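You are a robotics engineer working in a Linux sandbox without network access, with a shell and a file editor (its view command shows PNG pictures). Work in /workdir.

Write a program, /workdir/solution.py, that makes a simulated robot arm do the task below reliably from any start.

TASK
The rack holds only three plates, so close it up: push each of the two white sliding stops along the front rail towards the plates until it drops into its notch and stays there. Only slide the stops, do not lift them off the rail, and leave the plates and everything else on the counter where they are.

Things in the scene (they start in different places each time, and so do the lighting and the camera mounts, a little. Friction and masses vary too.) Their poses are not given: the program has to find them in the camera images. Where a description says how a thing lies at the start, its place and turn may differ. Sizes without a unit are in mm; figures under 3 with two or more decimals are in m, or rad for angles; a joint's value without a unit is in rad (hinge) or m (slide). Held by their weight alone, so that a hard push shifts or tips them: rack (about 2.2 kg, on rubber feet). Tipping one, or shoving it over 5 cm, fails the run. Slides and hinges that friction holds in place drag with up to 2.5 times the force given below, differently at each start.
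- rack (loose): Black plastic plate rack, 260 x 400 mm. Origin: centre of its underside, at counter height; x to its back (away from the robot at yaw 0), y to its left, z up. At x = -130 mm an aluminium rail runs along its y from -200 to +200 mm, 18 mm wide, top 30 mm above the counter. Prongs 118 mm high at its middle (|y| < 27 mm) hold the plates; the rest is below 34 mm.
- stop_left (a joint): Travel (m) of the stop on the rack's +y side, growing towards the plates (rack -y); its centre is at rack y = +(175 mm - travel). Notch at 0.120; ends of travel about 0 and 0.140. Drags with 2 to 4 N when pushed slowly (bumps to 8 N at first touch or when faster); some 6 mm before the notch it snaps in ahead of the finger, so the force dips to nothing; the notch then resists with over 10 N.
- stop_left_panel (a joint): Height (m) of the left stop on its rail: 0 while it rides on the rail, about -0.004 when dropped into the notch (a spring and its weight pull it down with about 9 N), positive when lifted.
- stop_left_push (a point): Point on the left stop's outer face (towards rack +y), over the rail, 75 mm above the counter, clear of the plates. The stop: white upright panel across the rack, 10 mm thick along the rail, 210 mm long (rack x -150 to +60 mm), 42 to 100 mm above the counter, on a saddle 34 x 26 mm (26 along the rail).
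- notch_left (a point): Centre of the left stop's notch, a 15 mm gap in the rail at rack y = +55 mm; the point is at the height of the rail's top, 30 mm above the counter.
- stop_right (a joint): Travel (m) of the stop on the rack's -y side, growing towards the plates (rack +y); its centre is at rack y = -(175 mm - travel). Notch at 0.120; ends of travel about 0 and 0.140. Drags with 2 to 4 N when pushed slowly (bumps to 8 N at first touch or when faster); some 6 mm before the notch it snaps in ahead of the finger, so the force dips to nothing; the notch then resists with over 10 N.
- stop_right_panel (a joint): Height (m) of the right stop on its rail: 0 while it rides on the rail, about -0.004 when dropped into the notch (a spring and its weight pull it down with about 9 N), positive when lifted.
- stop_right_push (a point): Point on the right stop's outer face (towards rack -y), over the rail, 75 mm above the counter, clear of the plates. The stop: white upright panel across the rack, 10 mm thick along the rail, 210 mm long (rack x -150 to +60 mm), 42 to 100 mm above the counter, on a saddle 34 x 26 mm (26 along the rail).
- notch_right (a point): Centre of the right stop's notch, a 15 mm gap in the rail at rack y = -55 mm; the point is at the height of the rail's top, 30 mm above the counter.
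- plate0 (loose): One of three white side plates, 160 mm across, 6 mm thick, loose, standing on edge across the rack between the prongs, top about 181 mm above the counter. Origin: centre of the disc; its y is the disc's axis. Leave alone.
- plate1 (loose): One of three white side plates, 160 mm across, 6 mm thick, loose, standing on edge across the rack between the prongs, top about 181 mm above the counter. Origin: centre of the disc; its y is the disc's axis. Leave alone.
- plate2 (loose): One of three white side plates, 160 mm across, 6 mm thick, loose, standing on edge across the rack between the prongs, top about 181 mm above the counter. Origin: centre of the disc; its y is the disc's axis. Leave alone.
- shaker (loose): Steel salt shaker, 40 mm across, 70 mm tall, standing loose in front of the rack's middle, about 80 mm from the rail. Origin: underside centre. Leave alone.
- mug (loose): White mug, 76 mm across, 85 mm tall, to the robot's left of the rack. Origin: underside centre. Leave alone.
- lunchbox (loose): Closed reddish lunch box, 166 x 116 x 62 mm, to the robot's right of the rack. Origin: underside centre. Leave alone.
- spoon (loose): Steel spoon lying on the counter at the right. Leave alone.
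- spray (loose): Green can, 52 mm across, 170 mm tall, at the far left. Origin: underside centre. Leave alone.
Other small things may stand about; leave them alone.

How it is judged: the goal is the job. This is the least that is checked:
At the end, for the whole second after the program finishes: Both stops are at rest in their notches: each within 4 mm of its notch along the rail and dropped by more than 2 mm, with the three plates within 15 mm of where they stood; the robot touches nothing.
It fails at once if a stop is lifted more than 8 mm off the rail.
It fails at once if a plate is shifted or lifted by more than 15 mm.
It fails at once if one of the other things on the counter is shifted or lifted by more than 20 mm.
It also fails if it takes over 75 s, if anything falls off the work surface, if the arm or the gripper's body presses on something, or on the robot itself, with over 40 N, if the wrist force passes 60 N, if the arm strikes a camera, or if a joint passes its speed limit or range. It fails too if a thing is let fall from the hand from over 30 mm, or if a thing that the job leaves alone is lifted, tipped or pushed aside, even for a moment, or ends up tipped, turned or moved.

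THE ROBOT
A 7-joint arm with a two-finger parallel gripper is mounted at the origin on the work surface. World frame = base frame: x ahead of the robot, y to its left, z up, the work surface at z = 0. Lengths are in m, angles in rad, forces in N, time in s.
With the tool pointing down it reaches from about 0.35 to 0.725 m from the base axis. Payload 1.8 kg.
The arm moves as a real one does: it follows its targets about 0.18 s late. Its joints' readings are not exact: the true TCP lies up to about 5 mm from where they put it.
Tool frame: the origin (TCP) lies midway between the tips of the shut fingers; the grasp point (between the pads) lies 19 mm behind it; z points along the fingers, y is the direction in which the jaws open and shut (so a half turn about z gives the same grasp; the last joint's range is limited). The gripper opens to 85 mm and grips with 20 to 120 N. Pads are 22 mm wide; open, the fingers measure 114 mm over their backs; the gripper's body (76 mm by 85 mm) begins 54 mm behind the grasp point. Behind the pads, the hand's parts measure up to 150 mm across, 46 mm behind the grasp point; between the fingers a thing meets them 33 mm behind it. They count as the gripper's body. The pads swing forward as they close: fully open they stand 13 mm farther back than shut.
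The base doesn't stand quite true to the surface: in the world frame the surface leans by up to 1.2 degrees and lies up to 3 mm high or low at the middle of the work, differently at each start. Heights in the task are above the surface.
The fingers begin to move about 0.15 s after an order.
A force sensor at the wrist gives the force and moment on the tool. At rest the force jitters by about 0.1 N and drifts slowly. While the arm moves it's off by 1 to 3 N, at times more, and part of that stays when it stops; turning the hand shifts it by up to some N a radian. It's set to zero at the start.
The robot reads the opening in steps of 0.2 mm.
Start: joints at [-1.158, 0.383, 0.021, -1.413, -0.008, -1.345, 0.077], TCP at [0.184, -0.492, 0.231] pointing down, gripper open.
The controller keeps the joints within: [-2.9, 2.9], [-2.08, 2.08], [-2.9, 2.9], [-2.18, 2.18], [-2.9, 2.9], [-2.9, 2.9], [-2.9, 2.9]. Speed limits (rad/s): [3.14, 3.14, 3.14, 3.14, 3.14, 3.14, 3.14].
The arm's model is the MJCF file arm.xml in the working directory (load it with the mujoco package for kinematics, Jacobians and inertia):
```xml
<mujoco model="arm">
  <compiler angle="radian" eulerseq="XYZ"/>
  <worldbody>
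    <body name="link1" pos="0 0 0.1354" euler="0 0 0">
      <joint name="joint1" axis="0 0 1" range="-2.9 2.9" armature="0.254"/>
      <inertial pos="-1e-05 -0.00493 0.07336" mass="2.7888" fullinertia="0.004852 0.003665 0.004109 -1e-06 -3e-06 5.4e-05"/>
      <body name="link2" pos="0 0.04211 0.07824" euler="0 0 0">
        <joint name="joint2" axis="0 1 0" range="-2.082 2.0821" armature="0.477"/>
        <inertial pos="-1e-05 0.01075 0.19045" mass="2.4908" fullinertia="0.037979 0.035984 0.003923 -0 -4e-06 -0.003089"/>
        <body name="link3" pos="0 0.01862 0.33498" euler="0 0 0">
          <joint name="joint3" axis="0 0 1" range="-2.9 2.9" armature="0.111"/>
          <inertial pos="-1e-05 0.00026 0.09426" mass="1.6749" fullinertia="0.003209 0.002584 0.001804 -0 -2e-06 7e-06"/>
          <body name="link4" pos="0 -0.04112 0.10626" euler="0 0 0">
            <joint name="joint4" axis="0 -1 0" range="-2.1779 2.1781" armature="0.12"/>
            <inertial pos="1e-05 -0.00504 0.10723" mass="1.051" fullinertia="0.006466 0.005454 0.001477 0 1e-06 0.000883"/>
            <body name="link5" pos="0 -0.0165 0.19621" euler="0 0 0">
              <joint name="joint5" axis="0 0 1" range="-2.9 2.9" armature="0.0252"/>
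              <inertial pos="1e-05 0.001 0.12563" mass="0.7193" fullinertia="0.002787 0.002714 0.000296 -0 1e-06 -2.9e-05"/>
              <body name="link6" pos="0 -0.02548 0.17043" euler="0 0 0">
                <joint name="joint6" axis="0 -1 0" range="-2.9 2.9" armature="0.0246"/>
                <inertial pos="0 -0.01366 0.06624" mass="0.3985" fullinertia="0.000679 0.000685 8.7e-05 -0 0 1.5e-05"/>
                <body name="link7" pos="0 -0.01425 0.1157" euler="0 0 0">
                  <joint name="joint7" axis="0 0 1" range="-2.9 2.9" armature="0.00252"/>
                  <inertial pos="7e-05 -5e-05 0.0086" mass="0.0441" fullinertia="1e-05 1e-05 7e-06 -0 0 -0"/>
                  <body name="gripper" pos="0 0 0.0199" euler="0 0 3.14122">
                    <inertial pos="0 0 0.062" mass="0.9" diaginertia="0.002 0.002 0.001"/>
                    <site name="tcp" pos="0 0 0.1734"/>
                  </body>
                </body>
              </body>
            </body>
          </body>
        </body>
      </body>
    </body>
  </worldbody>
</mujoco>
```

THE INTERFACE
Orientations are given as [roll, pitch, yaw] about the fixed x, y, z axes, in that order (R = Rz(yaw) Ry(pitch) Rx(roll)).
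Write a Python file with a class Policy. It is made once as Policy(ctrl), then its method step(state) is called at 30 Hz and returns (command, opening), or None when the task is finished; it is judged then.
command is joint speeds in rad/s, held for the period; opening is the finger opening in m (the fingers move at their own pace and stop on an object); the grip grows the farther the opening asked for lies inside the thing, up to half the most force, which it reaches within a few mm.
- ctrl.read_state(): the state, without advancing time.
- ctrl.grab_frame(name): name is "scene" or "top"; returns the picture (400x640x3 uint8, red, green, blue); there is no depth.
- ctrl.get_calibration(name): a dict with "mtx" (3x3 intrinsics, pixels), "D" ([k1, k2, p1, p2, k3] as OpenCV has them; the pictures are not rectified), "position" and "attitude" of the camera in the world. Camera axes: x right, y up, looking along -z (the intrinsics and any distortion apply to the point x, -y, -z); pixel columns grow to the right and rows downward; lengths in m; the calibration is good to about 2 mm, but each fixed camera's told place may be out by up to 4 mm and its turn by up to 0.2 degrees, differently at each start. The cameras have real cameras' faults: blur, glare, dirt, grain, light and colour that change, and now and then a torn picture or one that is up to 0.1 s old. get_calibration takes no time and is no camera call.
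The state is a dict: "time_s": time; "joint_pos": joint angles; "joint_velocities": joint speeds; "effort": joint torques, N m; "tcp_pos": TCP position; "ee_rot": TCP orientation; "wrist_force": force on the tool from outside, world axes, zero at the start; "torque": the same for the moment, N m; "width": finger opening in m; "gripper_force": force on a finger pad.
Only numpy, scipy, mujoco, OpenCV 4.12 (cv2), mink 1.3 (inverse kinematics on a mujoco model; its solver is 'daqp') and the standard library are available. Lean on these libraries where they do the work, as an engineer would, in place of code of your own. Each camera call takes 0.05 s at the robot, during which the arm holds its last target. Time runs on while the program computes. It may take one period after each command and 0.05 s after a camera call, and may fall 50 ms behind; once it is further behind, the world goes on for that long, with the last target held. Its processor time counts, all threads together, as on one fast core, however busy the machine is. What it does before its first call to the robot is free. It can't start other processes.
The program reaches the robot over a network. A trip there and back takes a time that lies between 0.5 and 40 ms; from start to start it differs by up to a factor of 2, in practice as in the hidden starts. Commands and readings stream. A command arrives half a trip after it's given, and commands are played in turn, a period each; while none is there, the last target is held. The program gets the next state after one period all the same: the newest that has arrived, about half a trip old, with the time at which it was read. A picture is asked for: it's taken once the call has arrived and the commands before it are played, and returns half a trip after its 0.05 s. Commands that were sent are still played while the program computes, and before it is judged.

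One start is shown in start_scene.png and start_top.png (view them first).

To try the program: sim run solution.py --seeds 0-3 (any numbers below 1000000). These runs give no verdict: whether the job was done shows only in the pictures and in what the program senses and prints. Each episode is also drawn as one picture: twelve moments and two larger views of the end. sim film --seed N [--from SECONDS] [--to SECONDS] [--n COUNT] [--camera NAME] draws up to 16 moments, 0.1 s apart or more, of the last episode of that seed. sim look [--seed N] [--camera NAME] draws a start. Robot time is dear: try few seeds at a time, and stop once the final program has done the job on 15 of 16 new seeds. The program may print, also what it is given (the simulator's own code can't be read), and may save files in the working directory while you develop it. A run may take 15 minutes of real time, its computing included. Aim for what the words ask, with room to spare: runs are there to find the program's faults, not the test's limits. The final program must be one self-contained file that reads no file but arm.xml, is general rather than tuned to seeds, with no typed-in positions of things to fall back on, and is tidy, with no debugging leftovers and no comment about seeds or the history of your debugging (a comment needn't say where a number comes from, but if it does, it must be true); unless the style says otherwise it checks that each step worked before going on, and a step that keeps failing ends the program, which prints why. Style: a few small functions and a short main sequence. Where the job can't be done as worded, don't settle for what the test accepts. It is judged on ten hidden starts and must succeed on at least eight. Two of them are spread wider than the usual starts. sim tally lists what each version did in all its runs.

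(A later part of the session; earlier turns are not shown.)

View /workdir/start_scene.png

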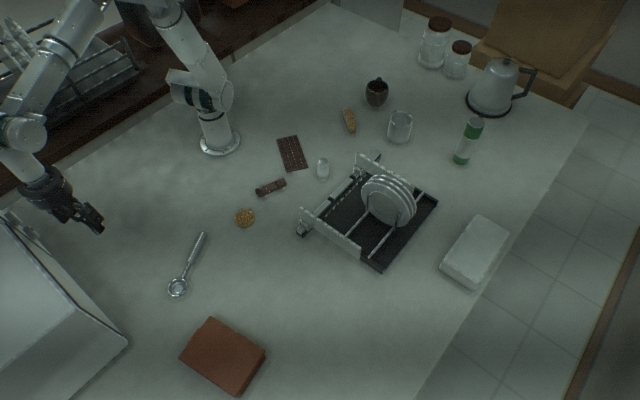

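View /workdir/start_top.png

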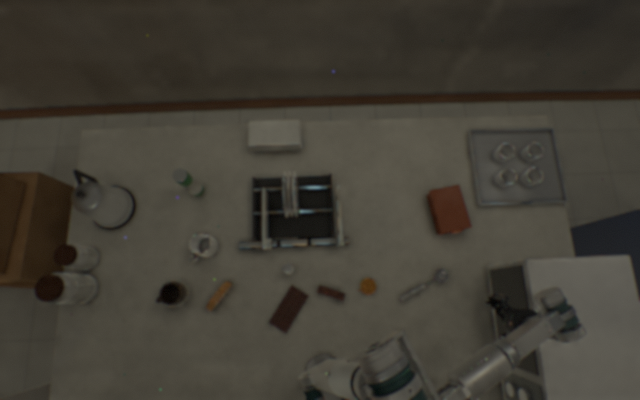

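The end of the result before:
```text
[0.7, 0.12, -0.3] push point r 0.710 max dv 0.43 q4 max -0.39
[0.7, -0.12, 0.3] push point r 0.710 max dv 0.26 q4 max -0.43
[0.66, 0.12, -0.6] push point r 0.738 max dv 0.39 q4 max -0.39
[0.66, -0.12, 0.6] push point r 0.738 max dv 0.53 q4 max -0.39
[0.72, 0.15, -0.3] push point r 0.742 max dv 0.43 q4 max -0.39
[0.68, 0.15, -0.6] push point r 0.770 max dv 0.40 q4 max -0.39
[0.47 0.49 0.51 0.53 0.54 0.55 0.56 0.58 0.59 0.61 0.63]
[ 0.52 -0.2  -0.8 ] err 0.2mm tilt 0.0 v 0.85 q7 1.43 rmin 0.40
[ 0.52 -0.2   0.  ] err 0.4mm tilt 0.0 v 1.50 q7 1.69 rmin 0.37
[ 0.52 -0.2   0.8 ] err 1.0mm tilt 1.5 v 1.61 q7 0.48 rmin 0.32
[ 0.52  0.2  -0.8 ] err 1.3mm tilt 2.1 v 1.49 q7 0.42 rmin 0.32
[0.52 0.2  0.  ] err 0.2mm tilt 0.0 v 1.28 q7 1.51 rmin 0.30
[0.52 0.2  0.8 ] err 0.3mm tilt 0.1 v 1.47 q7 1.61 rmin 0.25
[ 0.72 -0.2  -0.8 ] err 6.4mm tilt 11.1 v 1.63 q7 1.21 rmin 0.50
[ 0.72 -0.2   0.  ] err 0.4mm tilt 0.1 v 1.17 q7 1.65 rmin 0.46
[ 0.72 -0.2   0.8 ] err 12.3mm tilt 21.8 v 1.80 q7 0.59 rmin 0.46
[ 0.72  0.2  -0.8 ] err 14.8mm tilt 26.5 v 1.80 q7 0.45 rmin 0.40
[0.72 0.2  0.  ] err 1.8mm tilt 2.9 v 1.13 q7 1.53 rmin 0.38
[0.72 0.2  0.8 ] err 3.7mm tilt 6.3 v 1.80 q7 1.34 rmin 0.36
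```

```bash
cd /workdir; sim run solution.py --seeds 2000-2007 | grep -v -e drawn -e printed
```

```text
seed 2000: ran (40.84 s, 1.28 s of it while the program computed)
  peaks (forces smoothed over 0.04 s; joint_speed as a share of its limit): {'wrist_N': 8.24, 'joint_speed': 0.34}
    Rack at x 0.622, y 0.030, yaw 0.027; travels 0.016, 0.006.
    Rack at x 0.622, y 0.029, yaw 0.026; travels 0.120, 0.120.
    Both stops are in their notches (notches felt: 2 of 2).
seed 2001: ran (34.2 s, 1.75 s of it while the program computed)
  peaks (forces smoothed over 0.04 s; joint_speed as a share of its limit): {'wrist_N': 10.67, 'joint_speed': 0.42}
    Rack at x 0.659, y -0.161, yaw -0.083; travels 0.064, 0.064.
    Rack at x 0.659, y -0.160, yaw -0.085; travels 0.120, 0.120.
    Both stops are in their notches (notches felt: 2 of 2).
seed 2002: ran (39.18 s, 1.43 s of it while the program computed)
  peaks (forces smoothed over 0.04 s; joint_speed as a share of its limit): {'wrist_N': 8.99, 'joint_speed': 0.32}
    Rack at x 0.631, y -0.022, yaw -0.591; travels 0.015, 0.020.
    Rack at x 0.630, y -0.023, yaw -0.590; travels 0.121, 0.120.
    Both stops are in their notches (notches felt: 2 of 2).
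seed 2003: ran (38.81 s, 1.62 s of it while the program computed)
  peaks (forces smoothed over 0.04 s; joint_speed as a share of its limit): {'wrist_N': 8.6, 'joint_speed': 0.4}
    Rack at x 0.618, y -0.069, yaw 0.045; travels 0.018, 0.021.
    Rack at x 0.618, y -0.069, yaw 0.044; travels 0.120, 0.120.
    Both stops are in their notches (notches felt: 2 of 2).
seed 2004: ran (39.41 s, 1.46 s of it while the program computed)
  peaks (forces smoothed over 0.04 s; joint_speed as a share of its limit): {'wrist_N': 8.5, 'joint_speed': 0.31}
    Rack at x 0.559, y -0.096, yaw -0.306; travels 0.013, 0.021.
    Rack at x 0.559, y -0.097, yaw -0.306; travels 0.120, 0.120.
    Both stops are in their notches (notches felt: 2 of 2).
seed 2005: ran (36.83 s, 1.83 s of it while the program computed)
  peaks (forces smoothed over 0.04 s; joint_speed as a share of its limit): {'wrist_N': 8.9, 'joint_speed': 0.35}
    Rack at x 0.598, y 0.027, yaw 0.280; travels 0.068, 0.019.
    Rack at x 0.598, y 0.027, yaw 0.282; travels 0.120, 0.120.
    Both stops are in their notches (notches felt: 2 of 2).
seed 2006: ran (35.93 s, 1.36 s of it while the program computed)
  peaks (forces smoothed over 0.04 s; joint_speed as a share of its limit): {'wrist_N': 8.87, 'joint_speed': 0.35}
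    Rack at x 0.607, y 0.050, yaw 0.277; travels 0.064, 0.029.
    Rack at x 0.608, y 0.049, yaw 0.276; travels 0.120, 0.120.
    Both stops are in their notches (notches felt: 2 of 2).
seed 2007: ran (38.06 s, 1.36 s of it while the program computed)
  peaks (forces smoothed over 0.04 s; joint_speed as a share of its limit): {'wrist_N': 9.31, 'joint_speed': 0.29}
    Rack at x 0.602, y -0.098, yaw -0.164; travels 0.076, 0.001.
    Rack at x 0.602, y -0.098, yaw -0.165; travels 0.124, 0.116.
    Both stops are in their notches (notches felt: 2 of 2).
8 run
```

```bash
cd /workdir; sim run solution.py --seeds 2008-2015 | grep -v -e drawn -e printed; python - <<'E'
import cv2,glob,numpy as np
T=[]
for s in range(2000,2016):
    a=cv2.imread(sorted(glob.glob('pics/film_*_%d.png'%s))[-1]); t=a[675+90:675+330,130:450]; t=np.clip(t*(235/np.percentile(t,99)),0,255).astype(np.uint8)
    T.append(cv2.putText(cv2.resize(t,(480,360)),str(s),(5,20),0,.7,(0,0,255),2))
cv2.imwrite('ends.png',np.vstack([np.hstack(T[i:i+4]) for i in range(0,16,4)]))
E
cat solution.py probe_tail.py > dbg.py; sim run dbg.py --seeds 2007 | grep tops
```

View /workdir/ends.png

```text
seed 2008: ran (37.51 s, 1.71 s of it while the program computed)
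  peaks (forces smoothed over 0.04 s; joint_speed as a share of its limit): {'wrist_N': 8.04, 'joint_speed': 0.3}
    Rack at x 0.641, y 0.006, yaw -0.297; travels 0.028, 0.064.
    Rack at x 0.641, y 0.006, yaw -0.296; travels 0.121, 0.121.
    Both stops are in their notches (notches felt: 2 of 2).
seed 2009: ran (39.57 s, 1.97 s of it while the program computed)
  peaks (forces smoothed over 0.04 s; joint_speed as a share of its limit): {'wrist_N': 9.23, 'joint_speed': 0.31}
    Rack at x 0.633, y -0.101, yaw -0.536; travels 0.007, 0.040.
    Rack at x 0.633, y -0.101, yaw -0.536; travels 0.120, 0.120.
    Both stops are in their notches (notches felt: 2 of 2).
seed 2010: ran (50.69 s, 2.16 s of it while the program computed)
  peaks (forces smoothed over 0.04 s; joint_speed as a share of its limit): {'wrist_N': 9.2, 'joint_speed': 0.39}
    Rack at x 0.653, y 0.077, yaw 0.262; travels 0.063, 0.055.
    Rack at x 0.653, y 0.076, yaw 0.262; travels 0.103, 0.122.
    Rack at x 0.654, y 0.075, yaw 0.262; travels 0.116, 0.124.
    Both stops are in their notches (notches felt: 2 of 2).
seed 2011: ran (38.38 s, 1.32 s of it while the program computed)
  peaks (forces smoothed over 0.04 s; joint_speed as a share of its limit): {'wrist_N': 9.21, 'joint_speed': 0.4}
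    Rack at x 0.599, y 0.011, yaw 0.099; travels 0.024, 0.023.
    Rack at x 0.599, y 0.012, yaw 0.097; travels 0.124, 0.116.
    Both stops are in their notches (notches felt: 2 of 2).
seed 2012: ran (39.58 s, 1.89 s of it while the program computed)
  peaks (forces smoothed over 0.04 s; joint_speed as a share of its limit): {'wrist_N': 8.14, 'joint_speed': 0.32}
    Rack at x 0.565, y -0.036, yaw -0.221; travels 0.016, 0.025.
    Rack at x 0.565, y -0.037, yaw -0.221; travels 0.120, 0.120.
    Both stops are in their notches (notches felt: 2 of 2).
seed 2013: ran (35.66 s, 2.23 s of it while the program computed)
  peaks (forces smoothed over 0.04 s; joint_speed as a share of its limit): {'wrist_N': 8.18, 'joint_speed': 0.49}
    Rack at x 0.622, y -0.174, yaw -0.232; travels 0.072, 0.029.
    Rack at x 0.622, y -0.175, yaw -0.232; travels 0.119, 0.123.
    Both stops are in their notches (notches felt: 2 of 2).
seed 2014: ran (38.29 s, 1.81 s of it while the program computed)
  peaks (forces smoothed over 0.04 s; joint_speed as a share of its limit): {'wrist_N': 8.65, 'joint_speed': 0.33}
    Rack at x 0.615, y 0.099, yaw -0.167; travels 0.034, 0.052.
    Rack at x 0.614, y 0.098, yaw -0.166; travels 0.123, 0.119.
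    Both stops are in their notches (notches felt: 2 of 2).
seed 2015: ran (35.48 s, 1.76 s of it while the program computed)
  peaks (forces smoothed over 0.04 s; joint_speed as a share of its limit): {'wrist_N': 7.72, 'joint_speed': 0.34}
    Rack at x 0.674, y -0.108, yaw 0.161; travels 0.036, 0.068.
    Rack at x 0.674, y -0.110, yaw 0.162; travels 0.117, 0.125.
    Both stops are in their notches (notches felt: 2 of 2).
8 run
    tops before [0.0969 0.0937] after [0.0929 0.0918] drop mm [3.99959286 1.89915074]
```

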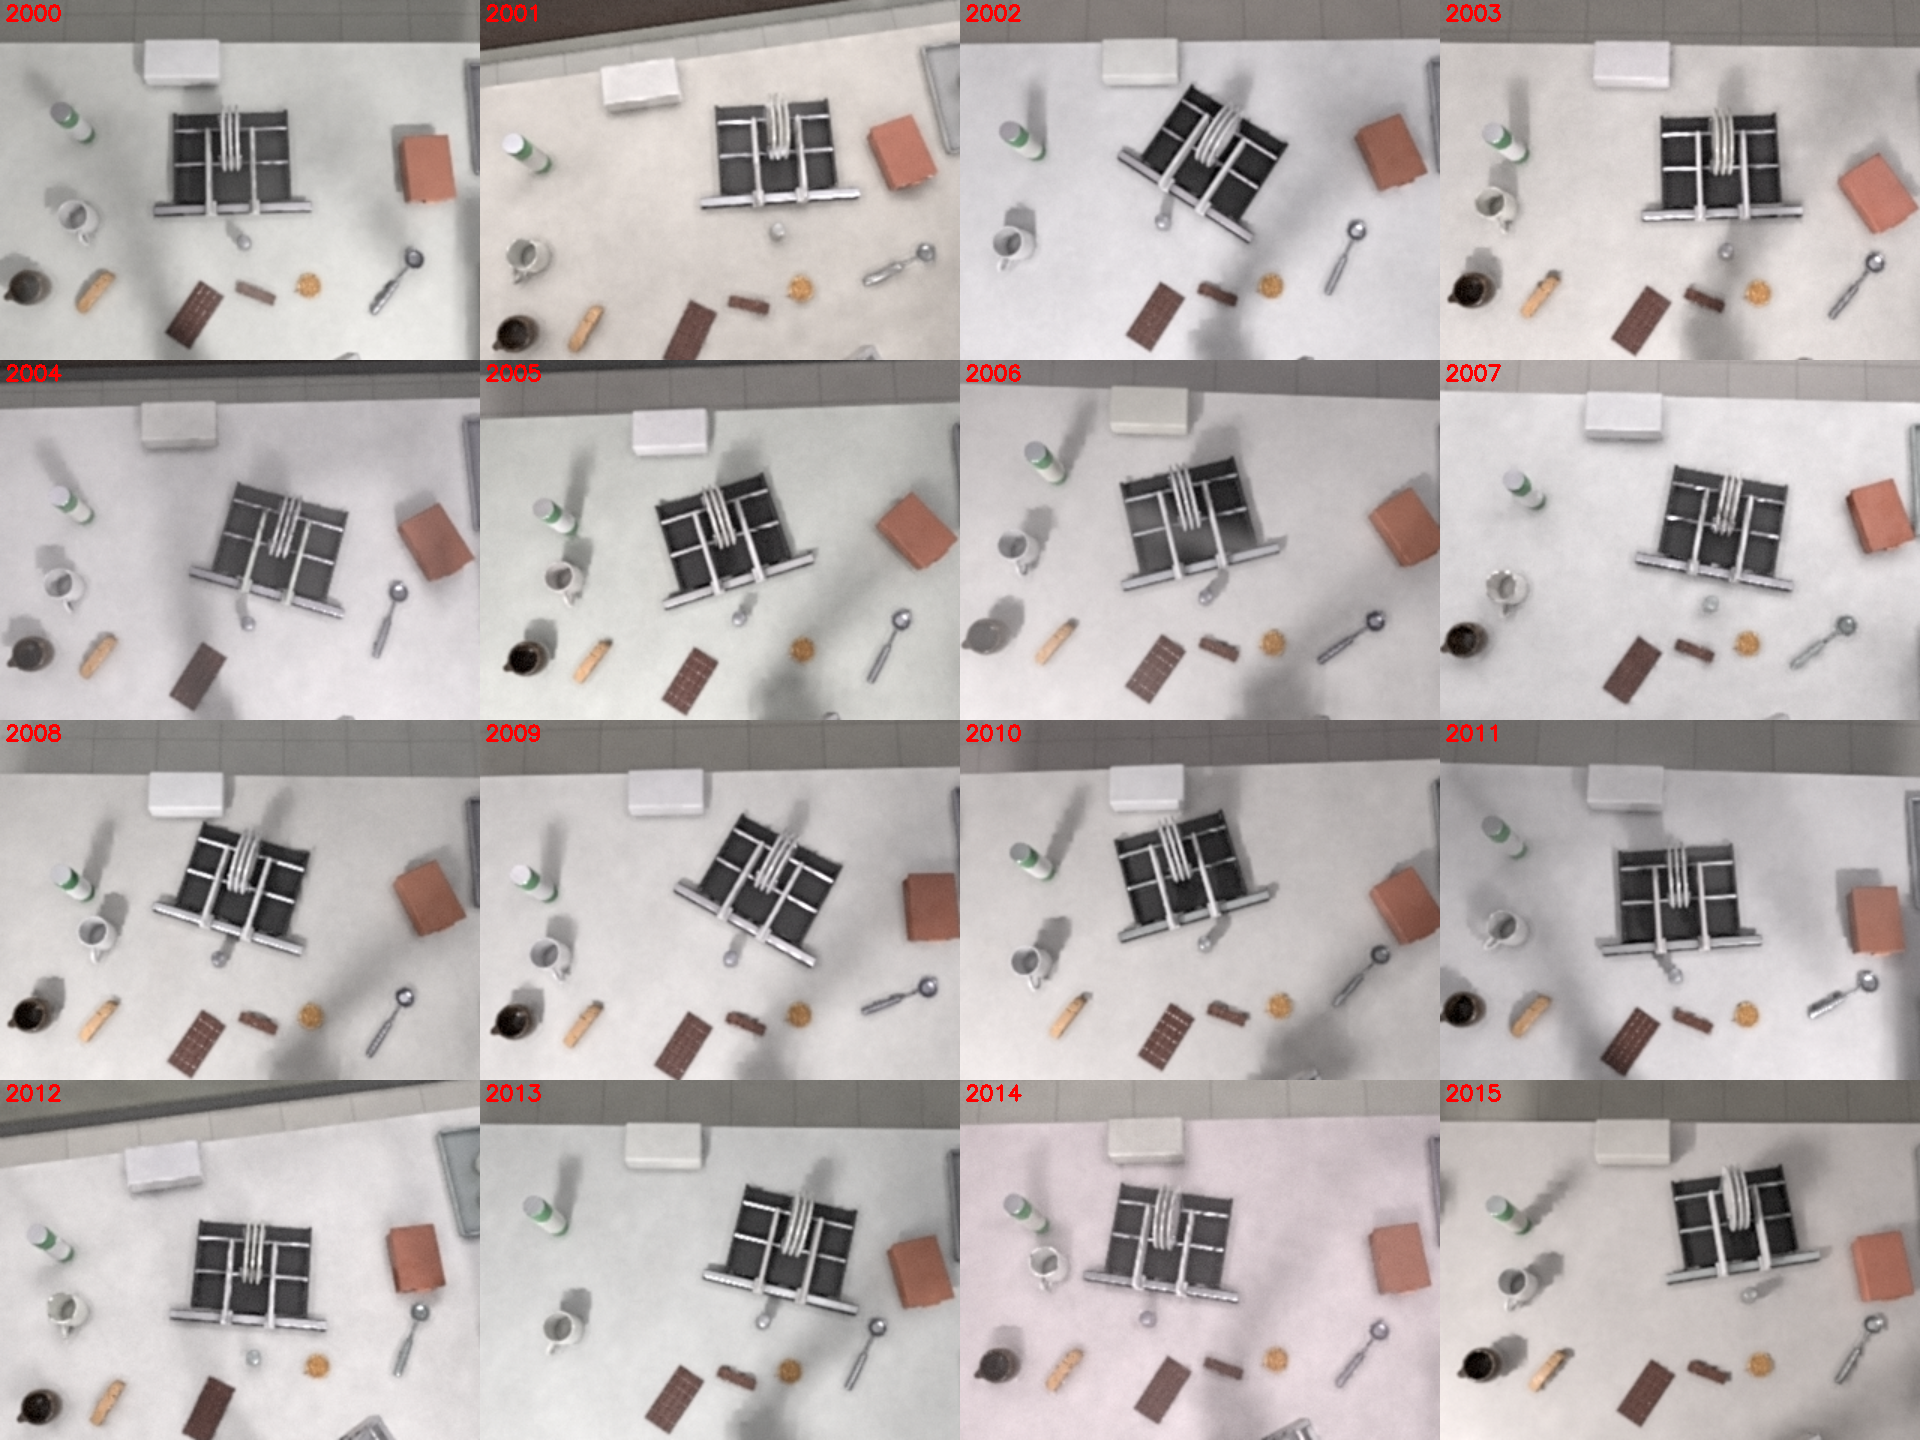

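```bash
cd /workdir; sim tally; mkdir -p dev; mv common.py v.py v2.py vis.py t.py geo.py G.json fit.p grab.py dbg*.py *_tail.py plot.py vt*.py ik*.py data logs m_*.png o.png p.png z.png ends.png dev/ 2>/dev/null; ls; sed -n '1,55p;240,460p' solution.py
```

```text
version 1, grab.py: 4 runs, on seeds 0-3; peak wrist force 0 N, highest fall 0 mm, largest shift of a thing to be left alone 0 mm
version 2, grab.py: 8 runs, on seeds 4-11; peak wrist force 1 N, highest fall 0 mm, largest shift of a thing to be left alone 0 mm
version 3, dbg.py: 3 runs, on seeds 0-2; peak wrist force 13 N, highest fall 0 mm, largest shift of a thing to be left alone 6 mm
version 4, dbg.py: 4 runs, on seeds 0-3; peak wrist force 10 N, highest fall 0 mm, largest shift of a thing to be left alone 4 mm
version 5, dbg.py: 2 runs, on seeds 6-7; peak wrist force 9 N, highest fall 0 mm, largest shift of a thing to be left alone 4 mm
version 6, dbg.py: 8 runs, on seeds 100-107; peak wrist force 10 N, highest fall 0 mm, largest shift of a thing to be left alone 4 mm
version 7, dbg.py: 1 runs, on seeds 101; peak wrist force 11 N, highest fall 0 mm, largest shift of a thing to be left alone 0 mm
version 8, solution.py as it stands: 16 runs, on seeds 2000-2015; peak wrist force 11 N, highest fall 0 mm, largest shift of a thing to be left alone 4 mm
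version 9, dbg.py: 1 runs, on seeds 2007; peak wrist force 9 N, highest fall 0 mm, largest shift of a thing to be left alone 0 mm
arm.xml
dev
pics
solution.py
start_scene.png
start_top.png
"""Close up the plate rack: push both sliding stops into their notches.

The rack and its stops are found by fitting a drawn model to both cameras' pictures.
Each stop is pushed with the side of the shut fingers until the wrist force shows the
notch, and the result is checked with the cameras.
"""
import cv2
import mink
import mujoco
import numpy as np
from scipy.spatial.transform import Rotation

cv2.setNumThreads(1)

# Rack frame, metres.
STOP_Y = 0.175              # a stop's centre at zero travel
NOTCH = 0.120               # travel at the notch
SIDES = (1, -1)             # sign of rack y for the left and the right stop
NAMES = ("left", "right")

# Pictures are resampled onto a level grid at the height of the rail.
GRID_ORIGIN = np.array([0.15, -0.65])
GRID_SHAPE = np.array([340, 520])
GRID_Z = 0.030
CELL = 0.0025
WINDOW = 208                # cells on a side of the window round the rack
CAMERA_BLUR = {"scene": 1.0, "top": 2.0}    # cells
(COUNTER, TRAY, RIM, BASE, RAIL, RAIL_SIDE, ROD, PLATE, PLATE_EDGE,
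 STOP_TOP, LEFT_FACE, RIGHT_FACE, SADDLE) = range(13)
SHADES = np.float32([.7, .15, .15, .15, .8, .4, .7, .6, .85, .9, .65, .65, .7])
MIN_FIT = 0.4               # share of the picture's detail that the model must explain

# Motion.
DT = 1 / 30
TRAVEL_Z = 0.240            # fingertip height that clears the plates and the can
HOP_Z = 0.150               # fingertip height that clears the stops
PUSH_X = -0.105             # just inside the rail, where a push turns the rack less
PUSH_Z = 0.072
STANDOFF = 0.005 + 0.011    # half a panel and half a pad
GAP = 0.022                 # room between finger and panel on the way down
MAX_JOINT_SPEED = 1.8

# Pushing.
FAST, SLOW = 0.022, 0.009   # m/s
TOUCH_FORCE = 1.8
SEAT_RISE = 3.5             # rise in force, after the dip, that shows the notch's far side
SEAT_FORCE = 7.0
MAX_PUSH_FORCE = 18.0
GIVE = 0.0012               # m/s per N: the finger yields to friction along the panel
MAX_GIVE = 0.007
LAST_RETRY_S = 52.0         # a later push might not finish in the time allowed


class Failure(Exception):
    """A step that could not be done."""
        view.fit_pose(travels)
    for stop in (0, 1):
        travels[stop] = best_travel(views, travels, stop, np.arange(0, 0.141, 0.004))
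    for view in views:
        view.fit_pose(travels, rounds=6)
    views = [view for view in views if view.fit > MIN_FIT]
    if not views:
        return None
    for stop in (0, 1):
        travels[stop] = best_travel(views, travels, stop,
                                    travels[stop] + np.arange(-0.006, 0.0061, 0.001))
    return np.mean([view.pose[:3] for view in views], axis=0), travels


def look(ctrl, guess=None):
    """Measure the rack's pose and the stops' travels."""
    for _ in range(3):
        views = [View(name, [ctrl.grab_frame(name) for _ in range(5)], ctrl.get_calibration(name))
                 for name in CAMERA_BLUR]
        found = fit_rack(views, search_rack(views) if guess is None else guess)
        if found:
            return found
        guess = None
    raise Failure("the rack can't be made out in the pictures")


# ---------------------------------------------------------------- moving

class Arm:
    """Tool-down motion. The moves are generators that yield one command a period."""

    def __init__(self):
        model = mujoco.MjModel.from_xml_path("arm.xml")
        model.joint("joint4").range[1] = -0.35      # the elbow never straightens
        self.config = mink.Configuration(model)
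        self.tool = mink.FrameTask("tcp", "site", position_cost=1.0, orientation_cost=0.1)
        self.posture = mink.PostureTask(model, cost=[0, 0, 0.01, 0, 0.01, 0, 0])
        self.posture.set_target(np.zeros(7))
        self.limits = [
            mink.ConfigurationLimit(model, gain=0.3, min_distance_from_limits=0.04),
            mink.VelocityLimit(model, {f"joint{i}": MAX_JOINT_SPEED for i in range(1, 8)})]

    def start(self, state):
        self.state = state
        self.config.update(np.array(state["joint_pos"]))
        self.target = np.array(state["tcp_pos"])
        self.yaw = state["ee_rot"][2]

    @property
    def position(self):
        return np.asarray(self.state["tcp_pos"])

    @property
    def force(self):
        return np.asarray(self.state["wrist_force"])

    def command(self, target):
        """Joint speeds that take the commanded pose to target in one period."""
        self.target = np.array(target)
        down = mink.SO3.from_rpy_radians(np.pi, 0, self.yaw)
        self.tool.set_target(mink.SE3.from_rotation_and_translation(down, self.target))
        speeds = mink.solve_ik(self.config, [self.tool, self.posture], DT, "daqp",
                               damping=1e-4, limits=self.limits)
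        self.config.integrate_inplace(speeds, DT)
        return speeds

    def hold(self, seconds):
        """Stand still; returns the mean force over the last few periods."""
        forces = []
        for _ in range(round(seconds / DT)):
            yield self.command(self.target)
            forces.append(self.force)
        return np.mean(forces[-5:], axis=0)

    def move(self, goal, speed, yaw=None, max_force=25.0):
        """A smooth straight move; returns False if something is in the way."""
        start, start_yaw, rest = self.target, self.yaw, self.force
        swing = 0.0 if yaw is None else yaw - start_yaw
        seconds = max(np.linalg.norm(goal - start) / speed, abs(swing) / 0.9, 0.4)
        for phase in np.linspace(0, np.pi, round(seconds / DT) + 1)[1:]:
            share = (1 - np.cos(phase)) / 2
            self.yaw = start_yaw + share * swing
            yield self.command(start + share * (goal - start))
            if np.linalg.norm(self.force - rest) > max_force:
                return False
        return True

    def go(self, goal, speed, yaw=None):
        """A move through space that should be free."""
        if not (yield from self.move(goal, speed, yaw)):
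            raise Failure("the hand met something on its way")

    def rise(self, height):
        yield from self.go(np.r_[self.target[:2], height], 0.15)


def finger_place(pose, stop, travel, height):
    """Where the TCP is when the finger touches a stop that stands at this travel."""
    return to_world(pose, [PUSH_X, SIDES[stop] * (STOP_Y - travel + STANDOFF), height])


def hand_yaw(pose):
    """The jaws lie across the rail, in the sense that turns the last joint least."""
    x, y, _ = to_world(pose, [PUSH_X, 0, 0])
    return pose[2] + np.copysign(np.pi / 2, np.arctan2(y, x) - pose[2])


def get_behind(arm, pose, stop, travel):
    """Lower the fingers outside the stop, farther out if they land on something."""
    for gap in (GAP, 2 * GAP):
        above = finger_place(pose, stop, travel - gap, arm.target[2])
        yield from arm.go(above, 0.25, hand_yaw(pose))
        yield from arm.go(np.r_[above[:2], 0.125], 0.15)
        yield from arm.hold(0.3)
        if (yield from arm.move(np.r_[above[:2], PUSH_Z], 0.045, max_force=7.0)):
            return
        yield from arm.rise(HOP_Z)
    raise Failure(f"the fingers can't get down behind the {NAMES[stop]} stop")


def slide(arm, pose, stop, travel):
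    """Push the stop along the rail; returns True once the notch is felt."""
    inward = turn(pose[2]) @ [0, -SIDES[stop], 0]
    zero = finger_place(pose, stop, 0, PUSH_Z)
    rest = yield from arm.hold(0.5)
    line, give, force = arm.target, np.zeros(3), np.zeros(3)
    notch, touched, lowest = NOTCH, None, np.inf
    for _ in range(round(15 / DT)):
        force += 0.5 * (arm.force - rest - force)
        drag = -force @ inward
        at = (arm.position - zero) @ inward
        if touched is None and drag > TOUCH_FORCE and at > travel - 0.014:
            touched = at
            notch += np.clip(at - travel, -0.008, 0.008)
        sliding = touched is not None and at > touched + 0.003
        if sliding and at > notch - 0.020:
            lowest = min(lowest, drag)
        if drag > max(lowest + SEAT_RISE, SEAT_FORCE):
            return True
        if not sliding and at > notch - 0.008 and drag > 10.0:
            return True     # it stood in the notch already
        if at > notch + 0.008 or np.linalg.norm(force) > MAX_PUSH_FORCE:
            return False
        if touched is not None:
            give = np.clip(give + GIVE * DT * (force + drag * inward), -MAX_GIVE, MAX_GIVE)
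        line = line + inward * DT * (FAST if sliding and at < notch - 0.026 else SLOW)
        yield arm.command(line + give)
    return False


def push(arm, pose, stop, travel):
    """Get behind the stop, slide it and draw clear; returns True if the notch was felt."""
    yield from get_behind(arm, pose, stop, travel)
    felt = yield from slide(arm, pose, stop, travel)
    outward = turn(pose[2]) @ [0, SIDES[stop], 0]
    ahead = max((arm.position - arm.target) @ outward, 0)
    yield from arm.go(arm.target + outward * (ahead + 0.018), 0.05)
    yield from arm.hold(0.2)
    yield from arm.rise(HOP_Z)
    return felt


def open_stops(travels, felt):
    """The stops that need another push.

    The pictures give the distance between the stops better than the place of either,
    so that distance is held to the closer limit.
    """
    short = NOTCH - np.array(travels)
    for stop in (0, 1):
        if short[stop] < -0.010:
            raise Failure(f"the {NAMES[stop]} stop stands beyond its notch")
    if abs(short.sum()) < 0.004 and abs(short).max() < 0.008:
        return []
    doubtful = [stop for stop in (0, 1) if short[stop] > 0.008 or not felt[stop]]
    return doubtful or [int(short.argmax())]


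def report(pose, travels):
    print("Rack at x {:.3f}, y {:.3f}, yaw {:.3f}; travels {:.3f}, {:.3f}.".format(*pose, *travels))


def close_rack(ctrl, arm):
    """The main sequence: look, push the stops that are open, look again."""
    park, park_yaw = np.r_[arm.target[:2], TRAVEL_Z], arm.yaw
    pose, travels = look(ctrl)
    report(pose, travels)
    to_push, felt = [0, 1], [False, False]
    yield from arm.rise(TRAVEL_Z)
    for _ in range(3):
        for stop in to_push:
            if arm.state["time_s"] < LAST_RETRY_S:
                felt[stop] = yield from push(arm, pose, stop, travels[stop])
        yield from arm.rise(TRAVEL_Z)
        yield from arm.go(park, 0.3, park_yaw)
        yield from arm.hold(0.3)
        pose, travels = look(ctrl, pose)
        report(pose, travels)
        to_push = open_stops(travels, felt)
        if not to_push:
            print(f"Both stops are in their notches (notches felt: {sum(felt)} of 2).")
            return
        if arm.state["time_s"] >= LAST_RETRY_S:
            break
    raise Failure("not in the notch: the " + " and the ".join(NAMES[s] + " stop" for s in to_push))


class Policy:
    def __init__(self, ctrl):
        self.arm = Arm()
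        self.arm.start(ctrl.read_state())
        self.commands = close_rack(ctrl, self.arm)

    def step(self, state):
        self.arm.state = state
        try:
            return next(self.commands), 0.0
        except StopIteration:
            return None
        except Failure as reason:
            print(f"Gave up: {reason}.")
```

```bash
cd /workdir; cat > dev/diff.py <<'E'
import glob,pickle,numpy as np,cv2,sys
sys.path.insert(0,'/workdir'); import solution as S
T=[]
for f in sorted(glob.glob('dev/logs/*.p'))[-9:-1]:
    L=pickle.load(open(f,'rb')); a,b=[S.rectify(*L['frames'][i][1:]) for i in (0,-2)]
    b*=np.median(a)/np.median(b); k=200/np.percentile(a,95)
    im=np.dstack([b,b,a])*k; T.append(cv2.resize(im[20:280,130:430][::-1,::-1].clip(0,255).astype(np.uint8),(600,520),interpolation=cv2.INTER_CUBIC))
cv2.imwrite('dev/d.png',np.vstack([np.hstack(T[:4]),np.hstack(T[4:])]))
E
python dev/diff.py; rm -rf __pycache__
```

View /workdir/dev/d.png

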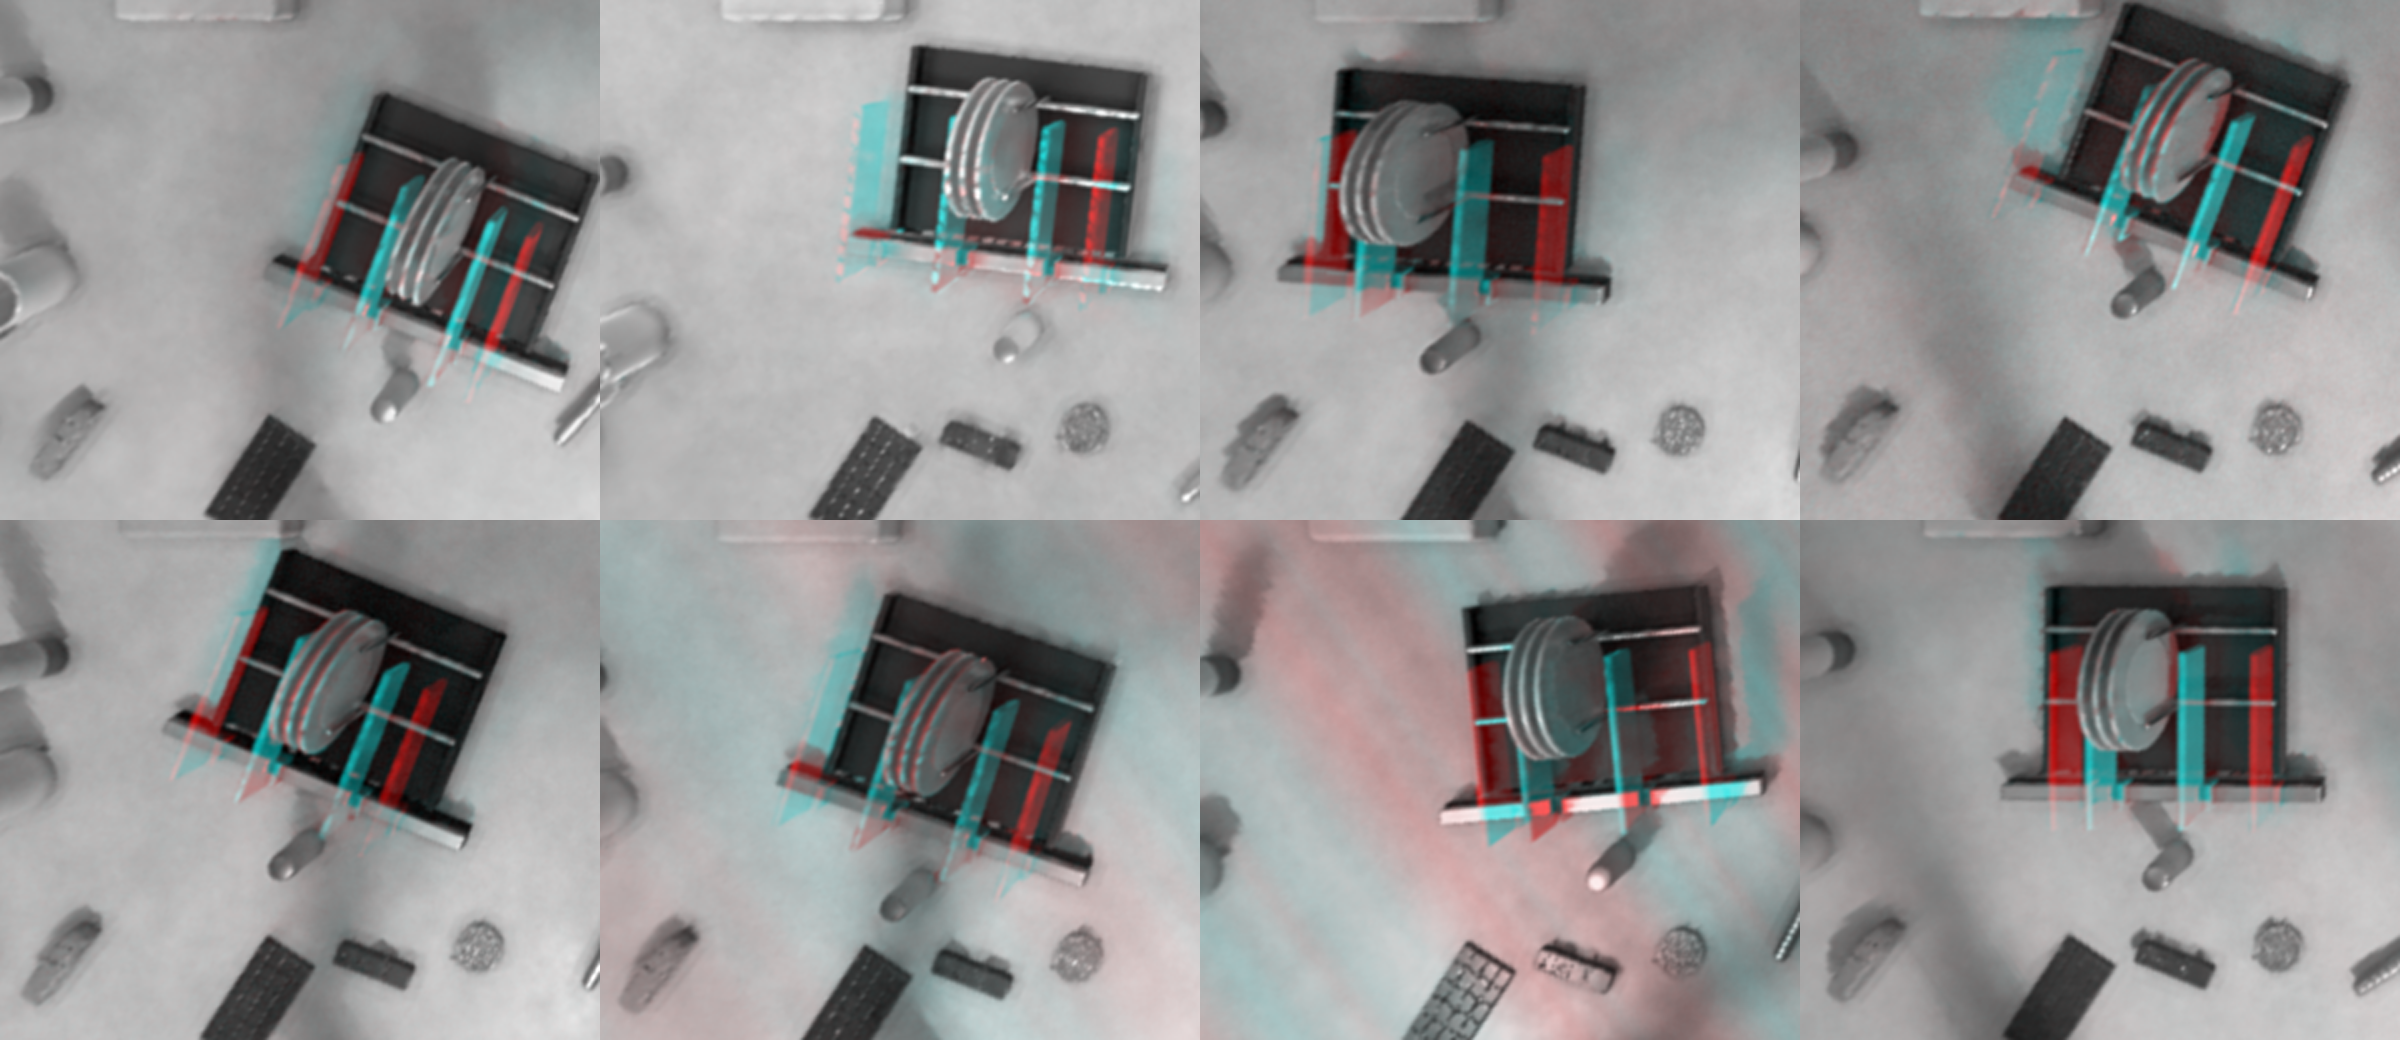

